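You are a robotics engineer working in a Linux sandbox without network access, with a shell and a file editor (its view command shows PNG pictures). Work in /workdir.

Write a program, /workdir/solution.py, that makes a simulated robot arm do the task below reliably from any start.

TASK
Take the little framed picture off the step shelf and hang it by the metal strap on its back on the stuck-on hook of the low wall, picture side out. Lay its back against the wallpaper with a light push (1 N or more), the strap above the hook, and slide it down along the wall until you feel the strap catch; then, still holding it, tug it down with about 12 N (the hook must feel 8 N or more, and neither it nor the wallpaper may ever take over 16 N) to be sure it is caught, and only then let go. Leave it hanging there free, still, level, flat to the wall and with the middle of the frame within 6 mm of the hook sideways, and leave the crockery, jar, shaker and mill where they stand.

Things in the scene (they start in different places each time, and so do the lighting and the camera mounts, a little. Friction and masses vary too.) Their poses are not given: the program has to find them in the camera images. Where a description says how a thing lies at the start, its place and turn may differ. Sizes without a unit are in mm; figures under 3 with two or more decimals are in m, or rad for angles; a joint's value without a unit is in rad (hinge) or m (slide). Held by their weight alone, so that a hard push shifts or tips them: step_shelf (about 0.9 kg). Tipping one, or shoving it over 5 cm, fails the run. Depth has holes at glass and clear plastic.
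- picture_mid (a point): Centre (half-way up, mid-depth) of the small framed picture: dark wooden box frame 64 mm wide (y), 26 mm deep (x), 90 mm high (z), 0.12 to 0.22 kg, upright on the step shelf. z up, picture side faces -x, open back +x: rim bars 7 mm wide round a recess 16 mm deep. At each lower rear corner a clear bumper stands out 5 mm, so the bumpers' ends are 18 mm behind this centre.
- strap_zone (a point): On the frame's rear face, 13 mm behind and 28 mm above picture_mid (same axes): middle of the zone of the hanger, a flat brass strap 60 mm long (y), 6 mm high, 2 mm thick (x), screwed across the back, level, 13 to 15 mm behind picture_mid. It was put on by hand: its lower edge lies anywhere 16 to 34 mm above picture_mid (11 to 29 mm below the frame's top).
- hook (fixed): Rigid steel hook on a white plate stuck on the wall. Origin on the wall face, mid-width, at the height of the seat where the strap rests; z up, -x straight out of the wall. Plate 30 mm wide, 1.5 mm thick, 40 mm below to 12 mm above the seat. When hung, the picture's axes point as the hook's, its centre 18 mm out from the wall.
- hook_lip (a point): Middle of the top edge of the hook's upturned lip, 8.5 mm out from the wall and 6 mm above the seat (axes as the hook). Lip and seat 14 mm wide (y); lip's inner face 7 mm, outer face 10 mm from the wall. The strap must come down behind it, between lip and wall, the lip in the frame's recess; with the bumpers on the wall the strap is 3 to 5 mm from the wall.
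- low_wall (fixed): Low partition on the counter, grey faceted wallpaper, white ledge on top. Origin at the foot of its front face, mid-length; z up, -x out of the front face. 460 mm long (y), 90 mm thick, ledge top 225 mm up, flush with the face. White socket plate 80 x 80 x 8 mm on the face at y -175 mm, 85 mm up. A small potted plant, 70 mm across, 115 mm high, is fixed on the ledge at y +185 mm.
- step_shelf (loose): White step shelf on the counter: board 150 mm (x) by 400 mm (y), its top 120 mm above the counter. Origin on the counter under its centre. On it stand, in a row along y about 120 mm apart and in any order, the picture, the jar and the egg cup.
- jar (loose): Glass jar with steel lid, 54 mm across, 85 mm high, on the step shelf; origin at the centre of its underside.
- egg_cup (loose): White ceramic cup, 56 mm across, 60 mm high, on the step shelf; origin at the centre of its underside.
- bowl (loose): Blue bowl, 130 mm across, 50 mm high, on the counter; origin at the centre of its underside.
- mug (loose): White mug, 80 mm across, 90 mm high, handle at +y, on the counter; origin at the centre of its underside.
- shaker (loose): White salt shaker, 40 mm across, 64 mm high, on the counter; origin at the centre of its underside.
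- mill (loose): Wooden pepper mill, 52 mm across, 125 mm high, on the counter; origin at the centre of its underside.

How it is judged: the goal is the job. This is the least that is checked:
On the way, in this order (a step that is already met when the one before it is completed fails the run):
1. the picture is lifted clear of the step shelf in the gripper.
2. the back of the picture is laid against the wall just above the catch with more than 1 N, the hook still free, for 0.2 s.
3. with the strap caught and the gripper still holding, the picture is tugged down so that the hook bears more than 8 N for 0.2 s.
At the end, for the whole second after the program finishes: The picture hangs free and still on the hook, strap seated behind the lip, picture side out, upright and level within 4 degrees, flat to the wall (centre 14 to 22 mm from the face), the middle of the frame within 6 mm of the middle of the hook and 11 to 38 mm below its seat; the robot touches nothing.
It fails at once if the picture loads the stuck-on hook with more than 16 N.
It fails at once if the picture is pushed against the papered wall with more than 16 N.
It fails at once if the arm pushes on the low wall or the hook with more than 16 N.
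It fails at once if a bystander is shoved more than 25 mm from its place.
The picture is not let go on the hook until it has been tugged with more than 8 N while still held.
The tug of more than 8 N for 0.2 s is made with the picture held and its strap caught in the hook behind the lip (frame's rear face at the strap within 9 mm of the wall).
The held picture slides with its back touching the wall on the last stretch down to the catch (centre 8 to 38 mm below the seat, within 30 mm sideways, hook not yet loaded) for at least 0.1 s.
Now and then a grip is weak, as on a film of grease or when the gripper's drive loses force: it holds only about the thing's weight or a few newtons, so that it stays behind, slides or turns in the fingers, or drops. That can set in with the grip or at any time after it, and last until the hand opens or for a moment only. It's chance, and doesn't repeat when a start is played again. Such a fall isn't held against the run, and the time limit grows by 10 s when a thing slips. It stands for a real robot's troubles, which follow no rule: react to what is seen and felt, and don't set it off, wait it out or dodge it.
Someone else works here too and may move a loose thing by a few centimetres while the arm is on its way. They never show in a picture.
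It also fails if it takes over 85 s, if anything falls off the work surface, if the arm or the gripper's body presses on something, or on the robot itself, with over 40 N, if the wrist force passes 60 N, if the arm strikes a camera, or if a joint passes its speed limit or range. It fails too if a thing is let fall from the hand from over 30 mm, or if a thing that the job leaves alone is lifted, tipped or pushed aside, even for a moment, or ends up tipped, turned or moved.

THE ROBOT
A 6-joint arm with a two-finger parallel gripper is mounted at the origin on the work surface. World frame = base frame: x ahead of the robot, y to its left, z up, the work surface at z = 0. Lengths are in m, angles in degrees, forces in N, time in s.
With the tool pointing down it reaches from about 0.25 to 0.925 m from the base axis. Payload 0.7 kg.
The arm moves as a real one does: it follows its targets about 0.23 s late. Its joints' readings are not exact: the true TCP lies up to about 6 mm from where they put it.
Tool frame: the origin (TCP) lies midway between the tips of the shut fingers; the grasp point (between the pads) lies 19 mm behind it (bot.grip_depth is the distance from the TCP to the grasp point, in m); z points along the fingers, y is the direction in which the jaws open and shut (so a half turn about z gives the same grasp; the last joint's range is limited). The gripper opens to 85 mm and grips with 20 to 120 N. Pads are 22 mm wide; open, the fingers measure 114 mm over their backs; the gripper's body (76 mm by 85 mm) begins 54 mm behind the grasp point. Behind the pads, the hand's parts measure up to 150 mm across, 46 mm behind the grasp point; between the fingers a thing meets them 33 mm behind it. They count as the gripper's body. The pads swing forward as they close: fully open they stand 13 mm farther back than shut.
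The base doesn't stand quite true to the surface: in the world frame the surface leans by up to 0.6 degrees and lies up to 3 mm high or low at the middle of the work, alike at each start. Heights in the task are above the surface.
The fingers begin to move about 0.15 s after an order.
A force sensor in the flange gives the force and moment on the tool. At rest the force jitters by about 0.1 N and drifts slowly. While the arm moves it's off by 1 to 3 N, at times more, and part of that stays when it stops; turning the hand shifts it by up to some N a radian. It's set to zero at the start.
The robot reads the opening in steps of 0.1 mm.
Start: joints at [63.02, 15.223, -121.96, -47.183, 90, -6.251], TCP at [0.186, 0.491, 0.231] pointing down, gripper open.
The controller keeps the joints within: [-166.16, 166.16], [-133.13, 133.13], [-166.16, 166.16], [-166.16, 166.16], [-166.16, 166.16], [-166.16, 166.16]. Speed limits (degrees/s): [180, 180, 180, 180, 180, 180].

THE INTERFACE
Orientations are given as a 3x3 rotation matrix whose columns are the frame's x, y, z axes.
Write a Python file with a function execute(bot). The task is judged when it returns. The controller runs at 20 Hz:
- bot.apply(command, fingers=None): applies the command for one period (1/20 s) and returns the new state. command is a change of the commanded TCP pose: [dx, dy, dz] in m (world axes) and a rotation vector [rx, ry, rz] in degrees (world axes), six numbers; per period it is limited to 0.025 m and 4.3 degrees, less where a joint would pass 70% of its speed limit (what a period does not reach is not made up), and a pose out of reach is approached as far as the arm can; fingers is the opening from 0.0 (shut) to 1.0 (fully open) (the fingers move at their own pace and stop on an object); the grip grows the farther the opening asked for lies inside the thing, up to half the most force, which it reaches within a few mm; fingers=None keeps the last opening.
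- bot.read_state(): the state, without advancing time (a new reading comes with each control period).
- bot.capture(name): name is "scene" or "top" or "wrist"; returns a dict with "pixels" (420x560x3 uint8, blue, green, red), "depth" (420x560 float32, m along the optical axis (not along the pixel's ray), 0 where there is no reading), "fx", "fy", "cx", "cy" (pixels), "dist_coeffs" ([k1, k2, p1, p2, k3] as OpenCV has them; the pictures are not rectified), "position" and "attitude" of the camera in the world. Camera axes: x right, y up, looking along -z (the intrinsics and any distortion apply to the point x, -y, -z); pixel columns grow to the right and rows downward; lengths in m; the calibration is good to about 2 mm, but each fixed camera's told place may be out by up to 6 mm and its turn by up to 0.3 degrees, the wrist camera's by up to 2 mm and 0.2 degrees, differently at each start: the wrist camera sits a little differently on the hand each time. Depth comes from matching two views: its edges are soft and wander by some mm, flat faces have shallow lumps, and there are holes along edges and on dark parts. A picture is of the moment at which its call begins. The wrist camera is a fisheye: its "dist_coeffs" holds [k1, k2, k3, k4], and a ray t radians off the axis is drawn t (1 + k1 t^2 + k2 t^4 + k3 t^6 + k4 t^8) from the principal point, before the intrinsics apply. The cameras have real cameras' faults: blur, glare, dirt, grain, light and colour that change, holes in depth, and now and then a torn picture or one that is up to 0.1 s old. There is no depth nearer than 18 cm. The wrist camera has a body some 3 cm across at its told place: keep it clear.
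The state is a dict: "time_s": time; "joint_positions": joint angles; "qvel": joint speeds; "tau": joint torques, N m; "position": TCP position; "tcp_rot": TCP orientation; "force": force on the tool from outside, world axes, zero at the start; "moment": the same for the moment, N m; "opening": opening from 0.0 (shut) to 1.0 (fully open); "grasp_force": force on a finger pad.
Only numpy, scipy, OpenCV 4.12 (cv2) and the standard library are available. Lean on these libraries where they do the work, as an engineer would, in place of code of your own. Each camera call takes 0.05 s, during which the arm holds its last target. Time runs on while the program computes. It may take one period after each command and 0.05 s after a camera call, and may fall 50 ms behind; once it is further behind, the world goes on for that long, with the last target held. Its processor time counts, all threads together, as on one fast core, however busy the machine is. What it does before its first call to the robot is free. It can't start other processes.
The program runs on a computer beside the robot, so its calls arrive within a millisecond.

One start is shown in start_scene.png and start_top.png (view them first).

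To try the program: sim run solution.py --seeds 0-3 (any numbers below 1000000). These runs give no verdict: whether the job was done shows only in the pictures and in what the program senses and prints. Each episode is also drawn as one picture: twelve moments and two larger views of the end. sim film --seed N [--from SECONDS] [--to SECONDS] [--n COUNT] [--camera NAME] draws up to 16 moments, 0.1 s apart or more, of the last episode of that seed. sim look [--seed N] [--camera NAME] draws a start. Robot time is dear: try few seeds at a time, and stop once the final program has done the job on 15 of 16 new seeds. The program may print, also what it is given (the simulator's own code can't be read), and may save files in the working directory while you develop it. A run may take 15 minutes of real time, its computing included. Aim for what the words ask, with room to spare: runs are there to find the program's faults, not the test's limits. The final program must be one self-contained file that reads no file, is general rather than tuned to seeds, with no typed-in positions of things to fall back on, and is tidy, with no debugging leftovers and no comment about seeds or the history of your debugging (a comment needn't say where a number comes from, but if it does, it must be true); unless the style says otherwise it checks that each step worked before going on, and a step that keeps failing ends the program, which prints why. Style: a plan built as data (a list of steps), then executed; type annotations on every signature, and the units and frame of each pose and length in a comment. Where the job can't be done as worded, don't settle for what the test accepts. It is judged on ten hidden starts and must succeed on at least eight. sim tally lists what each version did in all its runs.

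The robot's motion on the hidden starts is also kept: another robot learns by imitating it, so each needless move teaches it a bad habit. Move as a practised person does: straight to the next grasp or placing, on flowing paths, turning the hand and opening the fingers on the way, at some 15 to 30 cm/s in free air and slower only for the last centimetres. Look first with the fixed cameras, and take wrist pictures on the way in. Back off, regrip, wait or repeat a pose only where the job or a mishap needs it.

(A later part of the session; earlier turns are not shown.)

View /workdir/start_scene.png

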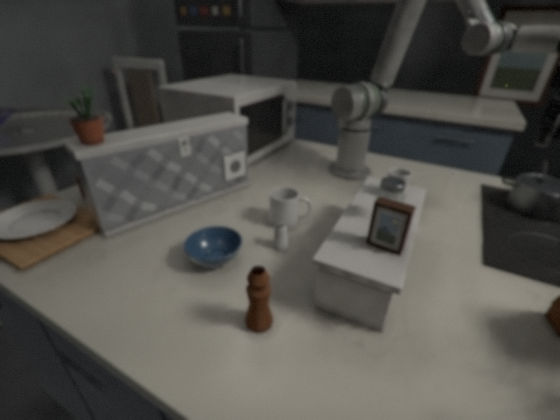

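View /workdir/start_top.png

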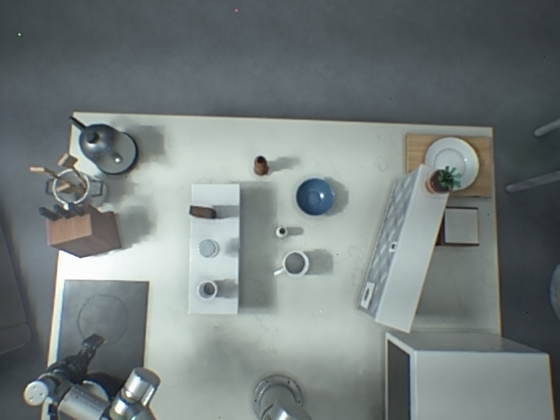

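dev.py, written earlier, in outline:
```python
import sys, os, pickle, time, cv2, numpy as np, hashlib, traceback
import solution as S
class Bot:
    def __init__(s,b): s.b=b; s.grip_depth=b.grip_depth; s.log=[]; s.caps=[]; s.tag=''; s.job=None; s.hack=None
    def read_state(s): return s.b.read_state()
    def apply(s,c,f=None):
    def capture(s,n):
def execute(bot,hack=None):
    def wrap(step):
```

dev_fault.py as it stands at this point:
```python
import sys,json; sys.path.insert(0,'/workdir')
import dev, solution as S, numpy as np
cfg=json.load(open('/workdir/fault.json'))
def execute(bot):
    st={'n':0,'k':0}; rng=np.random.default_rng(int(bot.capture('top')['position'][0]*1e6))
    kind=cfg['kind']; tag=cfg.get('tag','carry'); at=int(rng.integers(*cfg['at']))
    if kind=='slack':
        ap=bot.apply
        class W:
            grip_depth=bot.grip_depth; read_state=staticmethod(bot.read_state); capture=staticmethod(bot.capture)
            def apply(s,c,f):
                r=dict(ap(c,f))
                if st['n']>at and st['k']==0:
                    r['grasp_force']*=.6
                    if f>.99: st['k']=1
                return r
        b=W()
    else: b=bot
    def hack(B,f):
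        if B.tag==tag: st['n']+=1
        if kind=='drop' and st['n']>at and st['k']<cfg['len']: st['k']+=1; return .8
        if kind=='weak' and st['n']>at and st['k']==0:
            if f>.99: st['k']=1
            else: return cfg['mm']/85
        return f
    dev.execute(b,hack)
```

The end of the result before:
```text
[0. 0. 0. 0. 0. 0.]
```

```bash
cd /workdir && cat > dev_move.py <<'EOF'
"""Emulates a moved picture by falsifying the believed pose part-way through the reach."""
import sys; sys.path.insert(0,'/workdir')
import dev, solution as S, numpy as np
def execute(bot):
    rng=np.random.default_rng(int(abs(bot.capture('top')['position'][0])*1e6)); st={'done':False}
    dist=rng.choice([0.12,0.18,0.25]); ang=rng.uniform(0,6.28)
    def hack(B,f):
        if B.tag=='reach' and not st['done']:
            j=B.job
            if np.linalg.norm(j.arm.pose[:3,3]-j.picture.pose[:3,3])<dist+0.03:
                st['done']=True
                d=0.035*np.array([np.cos(ang),np.sin(ang),0]); print('falsify',dist,d.round(3),'t',j.arm.time)
                j.picture.pose=S.make_pose(d)@j.picture.pose@S.make_pose(rotvec=S.Z*0.15)
        return f
    dev.execute(bot,hack)
EOF
sim run dev_move.py --seeds 40-41; echo '{"kind":"slack","tag":"carry","at":[25,50],"len":8}' > fault.json; sim run dev_fault.py --seeds 42; python3 an.py s -3
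```

```text
seed 40: ran (59.75 s, 0.3 s of it while the program computed)
  peaks (forces smoothed over 0.04 s; joint_speed as a share of its limit): {'wrist_N': 12.66, 'joint_speed': 0.3}
  printed:
    falsify 0.25 [ 0.006 -0.034  0.   ] t 2.2
    could not lay it against the wall at 7.2 s: the picture touches something before the wall
    could not carry it to the wall at 15.9 s: the grip has gone slack
    could not carry it to the wall at 18.6 s: the grip has gone slack
    could not lay it against the wall at 23.8 s: the picture touches something before the wall
    could not lay it against the wall at 35.2 s: the picture touches something before the wall
    could not lay it against the wall at 46.7 s: the picture touches something before the wall
    could not lay it against the wall at 58.2 s: the picture touches something before the wall
    giving up: failed 5 times to lay it against the wall
    RUN 24467_590276 survey 0.1 | reach 3.8 | grip 0.4 | carry 2.7 | lay 0.2 | put_back 5.2 | find_again 1.6 | stand_up 0.0 | reach 1.0 | grip 0.5 | carry 0.4 | put_back 0.3 | find_again 0.5 | stand_up 0.0 | reach 1.0 | grip 0.4 | carry 0.4 | put_back 0.4 | find_again 0.4 | stand_up 0.0 | reach 1.0 | grip 0.4 | carry 2.7 | lay 0.2 | put_back 5.6 | find_again 1.5 | stand_up 0.0 | reach 1.0 | grip 0.5 | carry 2.6 | lay 0.2 | put_back 5.6 | find_again 1.5 | stand_up 0.0 | reach 1.1 | grip 0.4 | carry 2.7 | lay 0.2 | put_back 5.6 | find_again 1.5 | stand_up 0.0 | reach 1.0 | grip 0.5 | carry 2.6 | lay 0.2
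seed 41: ran (17.68 s, 0.08 s of it while the program computed)
  peaks (forces smoothed over 0.04 s; joint_speed as a share of its limit): {'wrist_N': 15.43, 'joint_speed': 0.33}
  printed:
    falsify 0.25 [-0.034 -0.006  0.   ] t 1.8333
    it hangs +1.0 mm from the hook's middle and +1.4 degrees from level
    RUN 24346_434150 survey 0.2 | reach 3.4 | grip 0.5 | carry 3.5 | lay 1.8 | slide 4.4 | tug 1.0 | hang_up 1.3 | inspect 0.1
seed 40 drawn, picture: /workdir/pics/film_52_40.png
seed 41 drawn, picture: /workdir/pics/film_52_41.png
2 run
seed 42: ran (33.27 s, 0.22 s of it while the program computed)
  peaks (forces smoothed over 0.04 s; joint_speed as a share of its limit): {'wrist_N': 12.96, 'joint_speed': 0.32}
  printed:
    could not carry it to the wall at 3.9 s: the grip has gone slack
    could not carry it to the wall at 9.4 s: the grip has gone slack
    could not carry it to the wall at 17.5 s: the grip has gone slack
    it hangs +0.6 mm from the hook's middle and -0.7 degrees from level
    RUN 24571_545414 survey 0.1 | reach 3.0 | grip 0.4 | carry 0.4 | put_back 0.4 | find_again 1.6 | stand_up 0.0 | reach 1.4 | grip 0.4 | carry 1.8 | put_back 4.6 | find_again 1.6 | stand_up 0.0 | reach 1.1 | grip 0.4 | carry 0.4 | put_back 0.4 | find_again 0.5 | stand_up 0.0 | reach 1.1 | grip 0.4 | carry 3.2 | lay 2.3 | slide 3.7 | tug 1.3 | hang_up 1.4 | inspect 0.1
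seed 42 drawn, picture: /workdir/pics/film_53_42.png
1 run
24346_434150 side 1 touch [-2.2  0.5  2.8] end [ -1.8   0.9 -22.4] push 1.4..5.0 fric 1.3 tug max [ 9.6 -3.9 12.5] lat min -6.1 end [ 9.4 -5.9 12.3] look [0.9 0.  0.7] [-0.   0.3 -0. ]
24467_590276 -
24571_545414 side 1 touch [-0.5  0.1  1.7] end [ -0.4   0.9 -19.7] push 1.9..3.7 fric 0.7 tug max [ 8.  -2.3 12. ] lat min -4.6 end [ 7.6 -4.3 11.8] look [-0.4  0.   1.2] [0.  0.7 0. ]
```

View /workdir/pics/film_52_40.png

```bash
cd /workdir && cat an.py | head -60; cat > t20.py <<'EOF'
import pickle,sys,numpy as np, solution as S
np.set_printoptions(precision=2,suppress=True,linewidth=200)
d=pickle.load(open(f'runs/{sys.argv[1]}.log','rb')); log=d['log']; snaps=d['snaps']
for k,(tag,t,j) in enumerate(snaps):
    if tag=='lay':
        hook=j['hook']; hp=j['hold']['pose']; print('lay end',t,'hook',hook[:3,3]*1e3,hook[:3,0], 'hook_on_wall',j['hook_on_wall'])
        t0=snaps[k-1][1]
        for s in log:
            if t0-0.6<s['time_s']<min(t+0.4,t0+1.0):
                P=S.make_pose(s['position']);P[:3,:3]=s['tcp_rot']
                print(f"{s['time_s']:.2f}",s['tag'],(np.linalg.inv(hook)@P@hp)[:3,3]*1e3,hook[:3,:3].T@s['force'],hook[:3,:3].T@s['moment']/.21,s['qvel'])
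        if k>25: break
EOF
python3 t20.py 24467_590276
```

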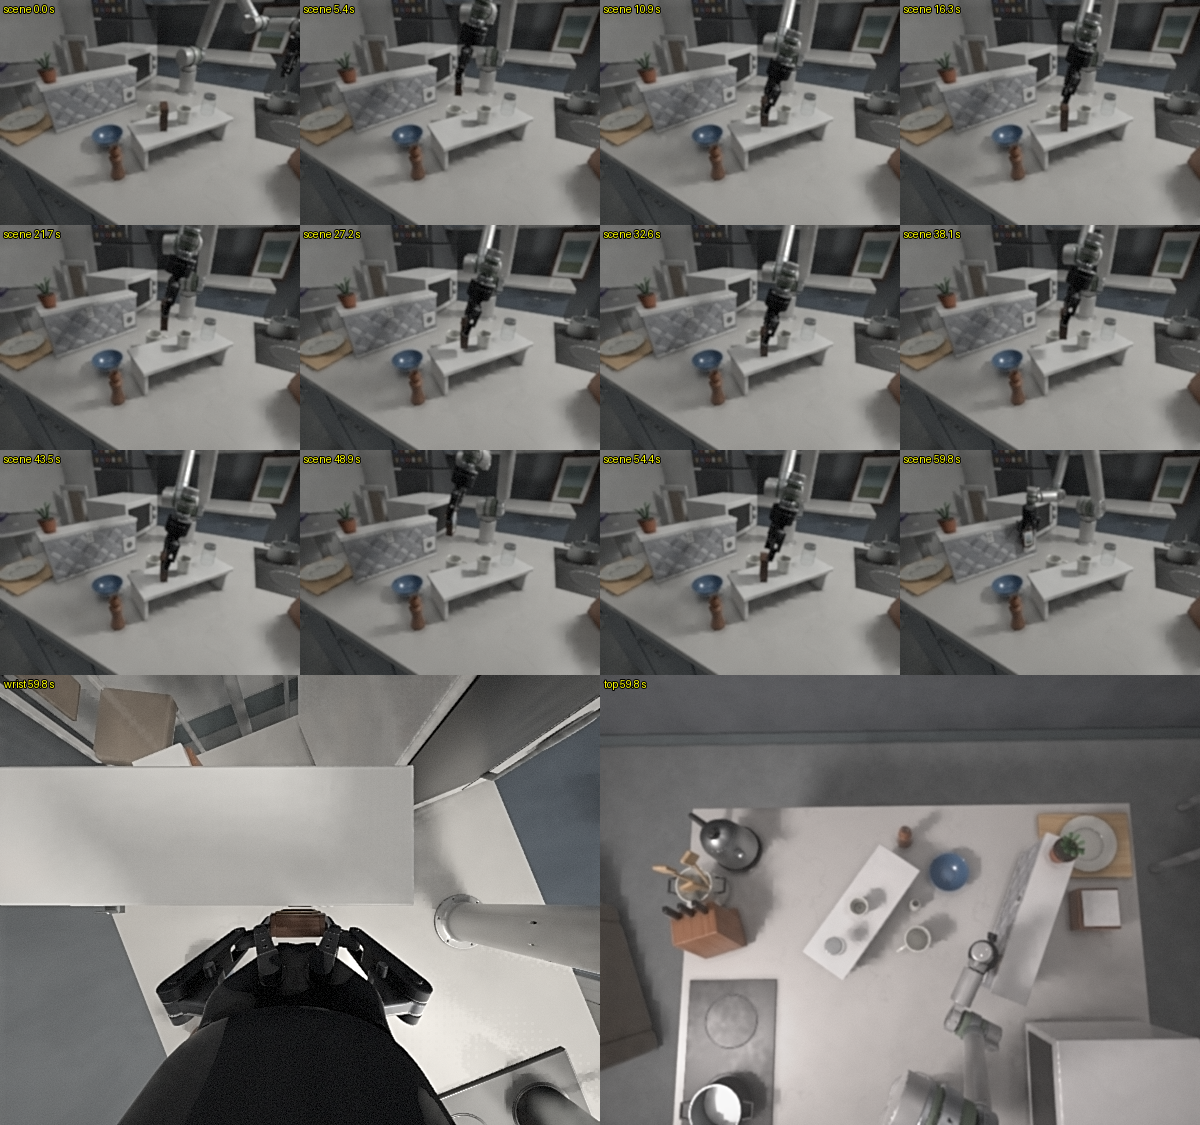

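```text
import pickle,glob,sys,cv2,numpy as np
from solution import *
from pl import plot
np.set_printoptions(precision=1,suppress=True,linewidth=200)
def load(n):
    f=sorted(glob.glob(f'runs/*{n}*.log'))[-1]; D=pickle.load(open(f,'rb'))
    for _,_,s in D['snaps']:
        if s.get('hold'): s['held']=s['hold']['pose']; s['held_look']=s['hold']['look']
    return D
def caps(n):
    b=sorted(glob.glob(f'runs/*{n}*.log'))[-1][:-4]; C=sum([pickle.load(open(f,'rb')) for f in sorted(glob.glob(b+'.c*'))],[])
    for c in C: c['depth']=c['depth'].astype(np.float32)*1e-4
    return C
def tp(l):
    T=np.eye(4);T[:3,:3]=l['tcp_rot'];T[:3,3]=l['position'];return T
def forces(n,whole=False):
    D=load(n); L=D['log']; ss=[s for t,_,s in D['snaps'] if t in('lay','carry','grip') and 'held_look' in s]; s=ss[-1]; H=s['hook']; 
    if not whole: L=[l for l in L if l['tag'] in('lay','slide','tug','hang_up')]
    g=lambda k:np.array([l[k] for l in L]); t=g('time_s'); tare=s.get('tare',np.zeros(6))
    F=(g('force')-tare[:3])@H[:3,:3]*[-1,1,1]; push=(g('moment')-tare[3:])@H[:3,1]/.21
    P=np.array([(np.linalg.inv(H)@tp(l)@s['held'])[:3,3] for l in L])*1e3+[18,0,0]
    if whole: return plot(t,[(n+' F',F),('pos',g('position')*1e3),('grip',np.c_[g('grasp_force'),g('opening')*85])],list(g('tag')),h=200)
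    return plot(t,[(n+' out,lat,up,push',np.c_[F,push]),('x,y,z/10',np.clip(P*[1,1,.1],-8,8))],list(g('tag')),h=200)
def summary(n):
    D=load(n); L=D['log']; S_={t:s for t,_,s in D['snaps']}
    if 'tug' not in S_: return print(n,'-')
    s=S_['tug']; H=s['hook']; tare=s['tare']; t0=[t for k,t,_ in D['snaps'] if k=='carry'][-1]
    L=[l for l in L if l['tag'] in('lay','slide','tug') and l['time_s']>t0]; g=lambda k:np.array([l[k] for l in L]); tg=g('tag')
    F=(g('force')-tare[:3])@H[:3,:3]*[-1,1,1]; push=(g('moment')-tare[3:])@H[:3,1]/.21
    P=np.array([(np.linalg.inv(H)@tp(l)@s['held'])[:3,3] for l in L])*1e3+[18,0,0]; k=np.argmax(push[7:]>.6)+7; sl=tg=='slide'
    mv=np.linalg.inv(s['held'])@s['held_look']
    print(n,'side',int(np.sign(s['held'][0,0])),'touch',P[k],'end',P[-1],'push %.1f..%.1f'%(push[sl][:-2].min(),push[sl][:-2].max()),'fric %.1f'%np.median(F[sl,2]),'tug max',F[tg=='tug'].max(0),'lat min %.1f'%F[:,1].min(),'end',F[-5:].mean(0),'look',mv[:3,3]*1e3,np.degrees(rotvec_between(np.eye(4),mv)))
if __name__=='__main__':
    ns=sys.argv[2:]
    if len(ns)==1 and ns[0].startswith('-'): import os; ns=[f[5:-4] for f in sorted(glob.glob('runs/*.log'),key=os.path.getmtime)[int(ns[0]):]]
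    if sys.argv[1]=='s':
        for n in ns: summary(n)
    else: cv2.imwrite('pics/f.png',np.vstack([forces(n,sys.argv[1]=='w') for n in ns]))
lay end 7.2 hook [ 419.04 -229.98  125.33] [-0.36 -0.93  0.  ] hook_on_wall [ 0.   -0.15  0.13]
6.55 carry [-95.45  -1.52  54.56] [ 1.15  0.3  -2.04] [-0.01  0.97 -0.04] [-22.    16.95 -11.57 -27.98  -0.52  -6.18]
6.60 carry [-87.06  -1.7   48.68] [-0.09  0.09 -0.99] [-0.21  1.32 -0.08] [-19.22  15.42  -9.6  -26.9    0.09  -8.34]
6.65 carry [-79.07  -1.22  43.5 ] [-0.16 -0.47 -1.15] [-0.05  1.2  -0.03] [-19.52  16.68  -9.05 -30.05  -0.01 -11.09]
6.75 carry [-63.63  -0.5   33.1 ] [ 1.02  1.15 -1.08] [-0.08  0.95 -0.03] [-16.51  15.55  -7.37 -24.62  -0.22 -11.27]
6.80 carry [-57.45  -0.52  28.68] [ 0.59  1.2  -1.68] [-0.09  1.21 -0.13] [-13.98  13.33  -6.2  -22.34   0.03 -11.59]
6.85 carry [-51.75  -0.22  24.94] [ 0.61  0.68 -1.29] [-0.07  1.21 -0.1 ] [-13.63  13.19  -5.73 -23.02  -0.08 -12.05]
6.90 carry [-46.3    0.05  21.37] [ 0.41  0.32 -1.42] [0.   1.09 0.  ] [-12.63  12.49  -5.06 -20.57   0.01 -11.27]
6.95 carry [-41.41   0.13  18.01] [ 0.25 -0.08 -2.05] [-0.05  1.05 -0.01] [-10.97  11.21  -4.34 -17.82  -0.04 -10.1 ]
7.00 carry [-37.15   0.17  15.12] [ 0.77  0.9  -1.73] [-0.03  1.1  -0.04] [ -9.22   9.7   -3.75 -16.09  -0.61  -8.71]
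7.05 carry [-33.62   0.25  12.71] [ 0.24  1.01 -1.19] [-0.13  1.18 -0.2 ] [ -7.51   8.33  -3.14 -13.76  -0.21  -7.27]
7.10 lay [-30.82   0.23  10.64] [ 0.35  0.62 -1.2 ] [ 0.01  1.11 -0.15] [ -5.79   6.86  -2.53 -10.52  -0.26  -5.7 ]
7.15 lay [-28.71   0.13   8.94] [ 0.95  0.4  -1.59] [-0.03  1.25 -0.09] [-4.22  5.15 -1.88 -7.94 -0.19 -4.3 ]
7.20 lay [-27.29   0.07   7.71] [-1.11  0.33 -0.79] [-0.01  3.72 -0.41] [-2.52  3.6  -1.31 -5.87  1.37 -2.44]
7.25 put_back [-26.94   0.19   6.89] [-7.91  0.12  0.88] [-0.38  9.14 -1.01] [-1.13  2.35 -0.89 -4.29  1.63 -2.26]
7.30 put_back [-26.83   0.3    6.39] [-9.83 -0.14  1.47] [-0.38 10.83 -1.21] [-0.6   1.55 -0.58 -2.82  1.01 -1.58]
7.35 put_back [-26.78   0.39   6.07] [-11.07   0.19   1.64] [-0.46 11.84 -1.36] [-0.41  0.94 -0.33 -1.84  0.66 -1.12]
7.40 put_back [-26.74   0.43   5.88] [-11.36   0.23   1.66] [-0.58 12.49 -1.41] [-0.25  0.59 -0.24 -1.14  0.4  -0.77]
7.45 put_back [-26.72   0.46   5.77] [-11.8    0.37   2.03] [-0.65 12.91 -1.55] [-0.08  0.35 -0.19 -0.79  0.26 -0.49]
7.50 put_back [-26.71   0.49   5.7 ] [-12.19   0.23   2.1 ] [-0.73 13.15 -1.59] [-0.03  0.27 -0.11 -0.39  0.14 -0.27]
7.55 put_back [-26.7    0.5    5.66] [-12.38  -0.06   2.28] [-0.97 13.25 -1.63] [-0.03  0.14 -0.12 -0.2   0.15 -0.21]
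lay end 23.7833 hook [ 418.87 -229.89  125.32] [-0.36 -0.93  0.  ] hook_on_wall [ 0.   -0.15  0.13]
22.98 carry [-109.41   -1.51   63.13] [ 0.45  0.09 -1.09] [-0.08  1.37  0.05] [-23.88  15.89 -13.66 -32.22  -0.81  -5.63]
23.08 carry [-89.78  -1.34  50.3 ] [ 0.27  0.14 -1.62] [ 0.06  0.94 -0.06] [-21.23  16.72 -10.86 -27.22  -0.51  -6.35]
23.13 carry [-81.72  -1.51  44.67] [ 0.16  0.18 -1.24] [-0.21  1.36 -0.12] [-18.5   15.07  -9.12 -26.27   0.01  -8.95]
23.18 carry [-74.09  -1.05  39.75] [-0.05 -0.35 -0.89] [ 0.04  1.14 -0.06] [-18.65  16.15  -8.71 -29.39   0.   -11.87]
23.28 carry [-59.45  -0.43  29.92] [ 0.15  1.03 -1.37] [0.02 1.04 0.03] [-15.56  14.83  -7.01 -23.67  -0.2  -11.56]
23.33 carry [-53.65  -0.47  25.75] [-0.1   0.54 -1.38] [-0.11  1.18  0.02] [-13.1   12.61  -5.83 -21.18   0.04 -11.41]
23.38 carry [-48.34  -0.2   22.28] [-0.06  0.51 -1.14] [-0.04  1.13  0.01] [-12.62  12.29  -5.3  -21.52  -0.03 -11.52]
23.43 carry [-43.32   0.04  18.98] [ 0.33  0.39 -0.85] [ 0.03  1.16 -0.  ] [-11.57  11.54  -4.71 -19.08  -0.03 -10.62]
23.48 carry [-38.84   0.11  15.93] [ 0.79 -0.   -1.26] [0.05 1.22 0.01] [ -9.99  10.23  -4.02 -16.67  -0.96  -9.42]
23.53 carry [-34.96   0.18  13.35] [ 0.56  0.59 -1.21] [-0.05  1.24 -0.02] [ -8.22   8.92  -3.46 -14.91  -0.55  -7.89]
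23.58 lay [-31.84   0.18  11.14] [ 0.02  0.3  -1.45] [-0.01  1.12 -0.11] [ -6.43   7.33  -2.85 -11.76  -0.37  -6.33]
23.63 lay [-29.46   0.1    9.33] [-0.17  0.03 -1.18] [-0.06  1.2  -0.04] [-4.82  5.69 -2.17 -8.85 -0.37 -4.8 ]
23.68 lay [-27.72   0.02   7.96] [-0.09  0.73 -1.33] [ 0.07  1.18 -0.13] [-3.43  4.07 -1.55 -6.4  -0.3  -3.56]
23.73 lay [-26.48   0.     7.03] [-0.02  0.38 -1.31] [-0.02  1.22  0.01] [-2.43  2.87 -1.08 -4.75 -0.24 -2.69]
23.78 lay [-25.95   0.07   6.42] [-5.55 -0.08  0.28] [-0.41  7.23 -0.82] [-1.01  1.87 -0.76 -3.65  1.7  -1.75]
23.83 put_back [-25.86   0.18   6.03] [-7.27 -0.26  0.94] [-0.42  8.88 -0.98] [-0.55  1.23 -0.51 -2.73  0.99 -1.48]
23.88 put_back [-25.79   0.26   5.76] [-8.56 -0.06  0.87] [-0.45  9.84 -1.1 ] [-0.42  0.88 -0.32 -1.7   0.75 -1.05]
23.93 put_back [-25.75   0.31   5.56] [-8.92 -0.14  1.18] [-0.53 10.61 -1.22] [-0.33  0.62 -0.25 -1.23  0.53 -0.79]
23.98 put_back [-25.72   0.35   5.45] [-9.51 -0.34  0.97] [-0.52 11.16 -1.38] [-0.17  0.39 -0.13 -0.69  0.33 -0.52]
24.03 put_back [-25.69   0.37   5.37] [-9.7  -0.07  1.39] [-0.61 11.45 -1.32] [-0.15  0.22 -0.1  -0.53  0.23 -0.4 ]
24.08 put_back [-25.69   0.39   5.33] [-10.09  -0.26   1.19] [-0.61 11.61 -1.26] [-0.03  0.12 -0.07 -0.42  0.13 -0.27]
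24.13 put_back [-25.68   0.4    5.3 ] [-10.31  -0.27   1.34] [-0.68 11.73 -1.41] [-0.05  0.04 -0.06 -0.26  0.03 -0.18]
lay end 35.1833 hook [ 419.07 -229.84  125.28] [-0.36 -0.93  0.  ] hook_on_wall [ 0.   -0.15  0.13]
34.43 carry [-110.8    -1.75   64.16] [-0.51 -0.28 -0.72] [-0.03  1.25 -0.04] [-23.95  15.84 -13.64 -32.34  -0.57  -5.58]
34.53 carry [-91.06  -1.5   51.26] [ 0.09 -0.56 -1.69] [-0.03  0.93  0.02] [-21.38  16.84 -10.84 -27.38  -0.49  -6.39]
34.58 carry [-82.93  -1.65  45.57] [ 0.04  0.3  -1.59] [-0.12  1.31 -0.05] [-18.6   15.2   -9.16 -26.27   0.    -8.86]
34.63 carry [-75.21  -1.16  40.59] [-0.65  1.21 -1.33] [-0.08  1.17 -0.06] [-18.88  16.36  -8.66 -29.51  -0.   -11.78]
34.73 carry [-60.41  -0.45  30.62] [ 1.04  0.54 -2.02] [ 0.12  1.06 -0.02] [-15.74  15.04  -6.98 -23.83  -0.29 -11.49]
34.78 carry [-54.53  -0.48  26.39] [ 0.52  0.02 -1.78] [-0.12  1.25 -0.01] [-13.31  12.83  -5.82 -21.35   0.02 -11.47]
34.83 carry [-49.13  -0.19  22.85] [ 0.15 -0.26 -2.16] [ 0.02  1.12 -0.02] [-12.85  12.54  -5.29 -21.66  -0.07 -11.65]
34.88 carry [-44.01   0.06  19.49] [ 0.75  0.39 -1.21] [ 0.02  1.2  -0.  ] [-11.79  11.8   -4.69 -19.44   0.01 -10.79]
34.93 carry [-39.46   0.14  16.37] [ 0.59  0.07 -1.5 ] [-0.03  1.17 -0.05] [-10.23  10.47  -4.   -16.77  -0.04  -9.59]
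34.98 carry [-35.46   0.21  13.73] [-0.08  0.3  -1.39] [-0.01  1.13 -0.07] [ -8.45   9.09  -3.53 -15.    -0.5   -8.08]
35.03 lay [-32.26   0.23  11.47] [ 0.49  0.32 -0.77] [-0.05  1.22 -0.06] [ -6.67   7.6   -2.89 -12.16  -0.41  -6.55]
35.08 lay [-29.77   0.16   9.59] [ 0.24  0.22 -1.26] [-0.07  1.18 -0.03] [-5.07  5.97 -2.27 -9.17 -0.27 -5.03]
35.13 lay [-27.94   0.07   8.15] [ 0.2   0.1  -1.11] [ 0.02  1.23 -0.02] [-3.63  4.32 -1.65 -6.77 -0.27 -3.75]
35.18 lay [-26.73   0.04   7.15] [-2.95  0.24 -0.66] [-0.12  4.22 -0.45] [-2.12  2.94 -1.14 -5.21  1.4  -2.01]
35.23 put_back [-26.44   0.17   6.5 ] [-7.81  0.26  0.57] [-0.41  8.7  -1.08] [-0.9   1.93 -0.78 -3.75  1.35 -2.05]
35.28 put_back [-26.35   0.27   6.09] [-9.2  -0.34  1.14] [-0.37 10.3  -1.12] [-0.6   1.29 -0.46 -2.42  0.94 -1.43]
35.33 put_back [-26.3    0.35   5.83] [-9.99 -0.48  1.51] [-0.56 11.38 -1.27] [-0.34  0.85 -0.28 -1.55  0.64 -0.99]
35.38 put_back [-26.26   0.39   5.66] [-10.51  -0.28   1.71] [-0.58 11.89 -1.41] [-0.24  0.53 -0.22 -1.05  0.39 -0.69]
35.43 put_back [-26.25   0.42   5.56] [-11.05  -0.16   1.49] [-0.69 12.33 -1.37] [-0.12  0.34 -0.1  -0.61  0.22 -0.45]
35.48 put_back [-26.24   0.44   5.51] [-11.23  -0.63   2.12] [-0.88 12.57 -1.54] [-0.1   0.15 -0.12 -0.54  0.14 -0.35]
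35.53 put_back [-26.23   0.45   5.47] [-11.52  -0.     1.98] [-0.78 12.55 -1.43] [-0.05  0.08 -0.05 -0.31  0.09 -0.2 ]
```

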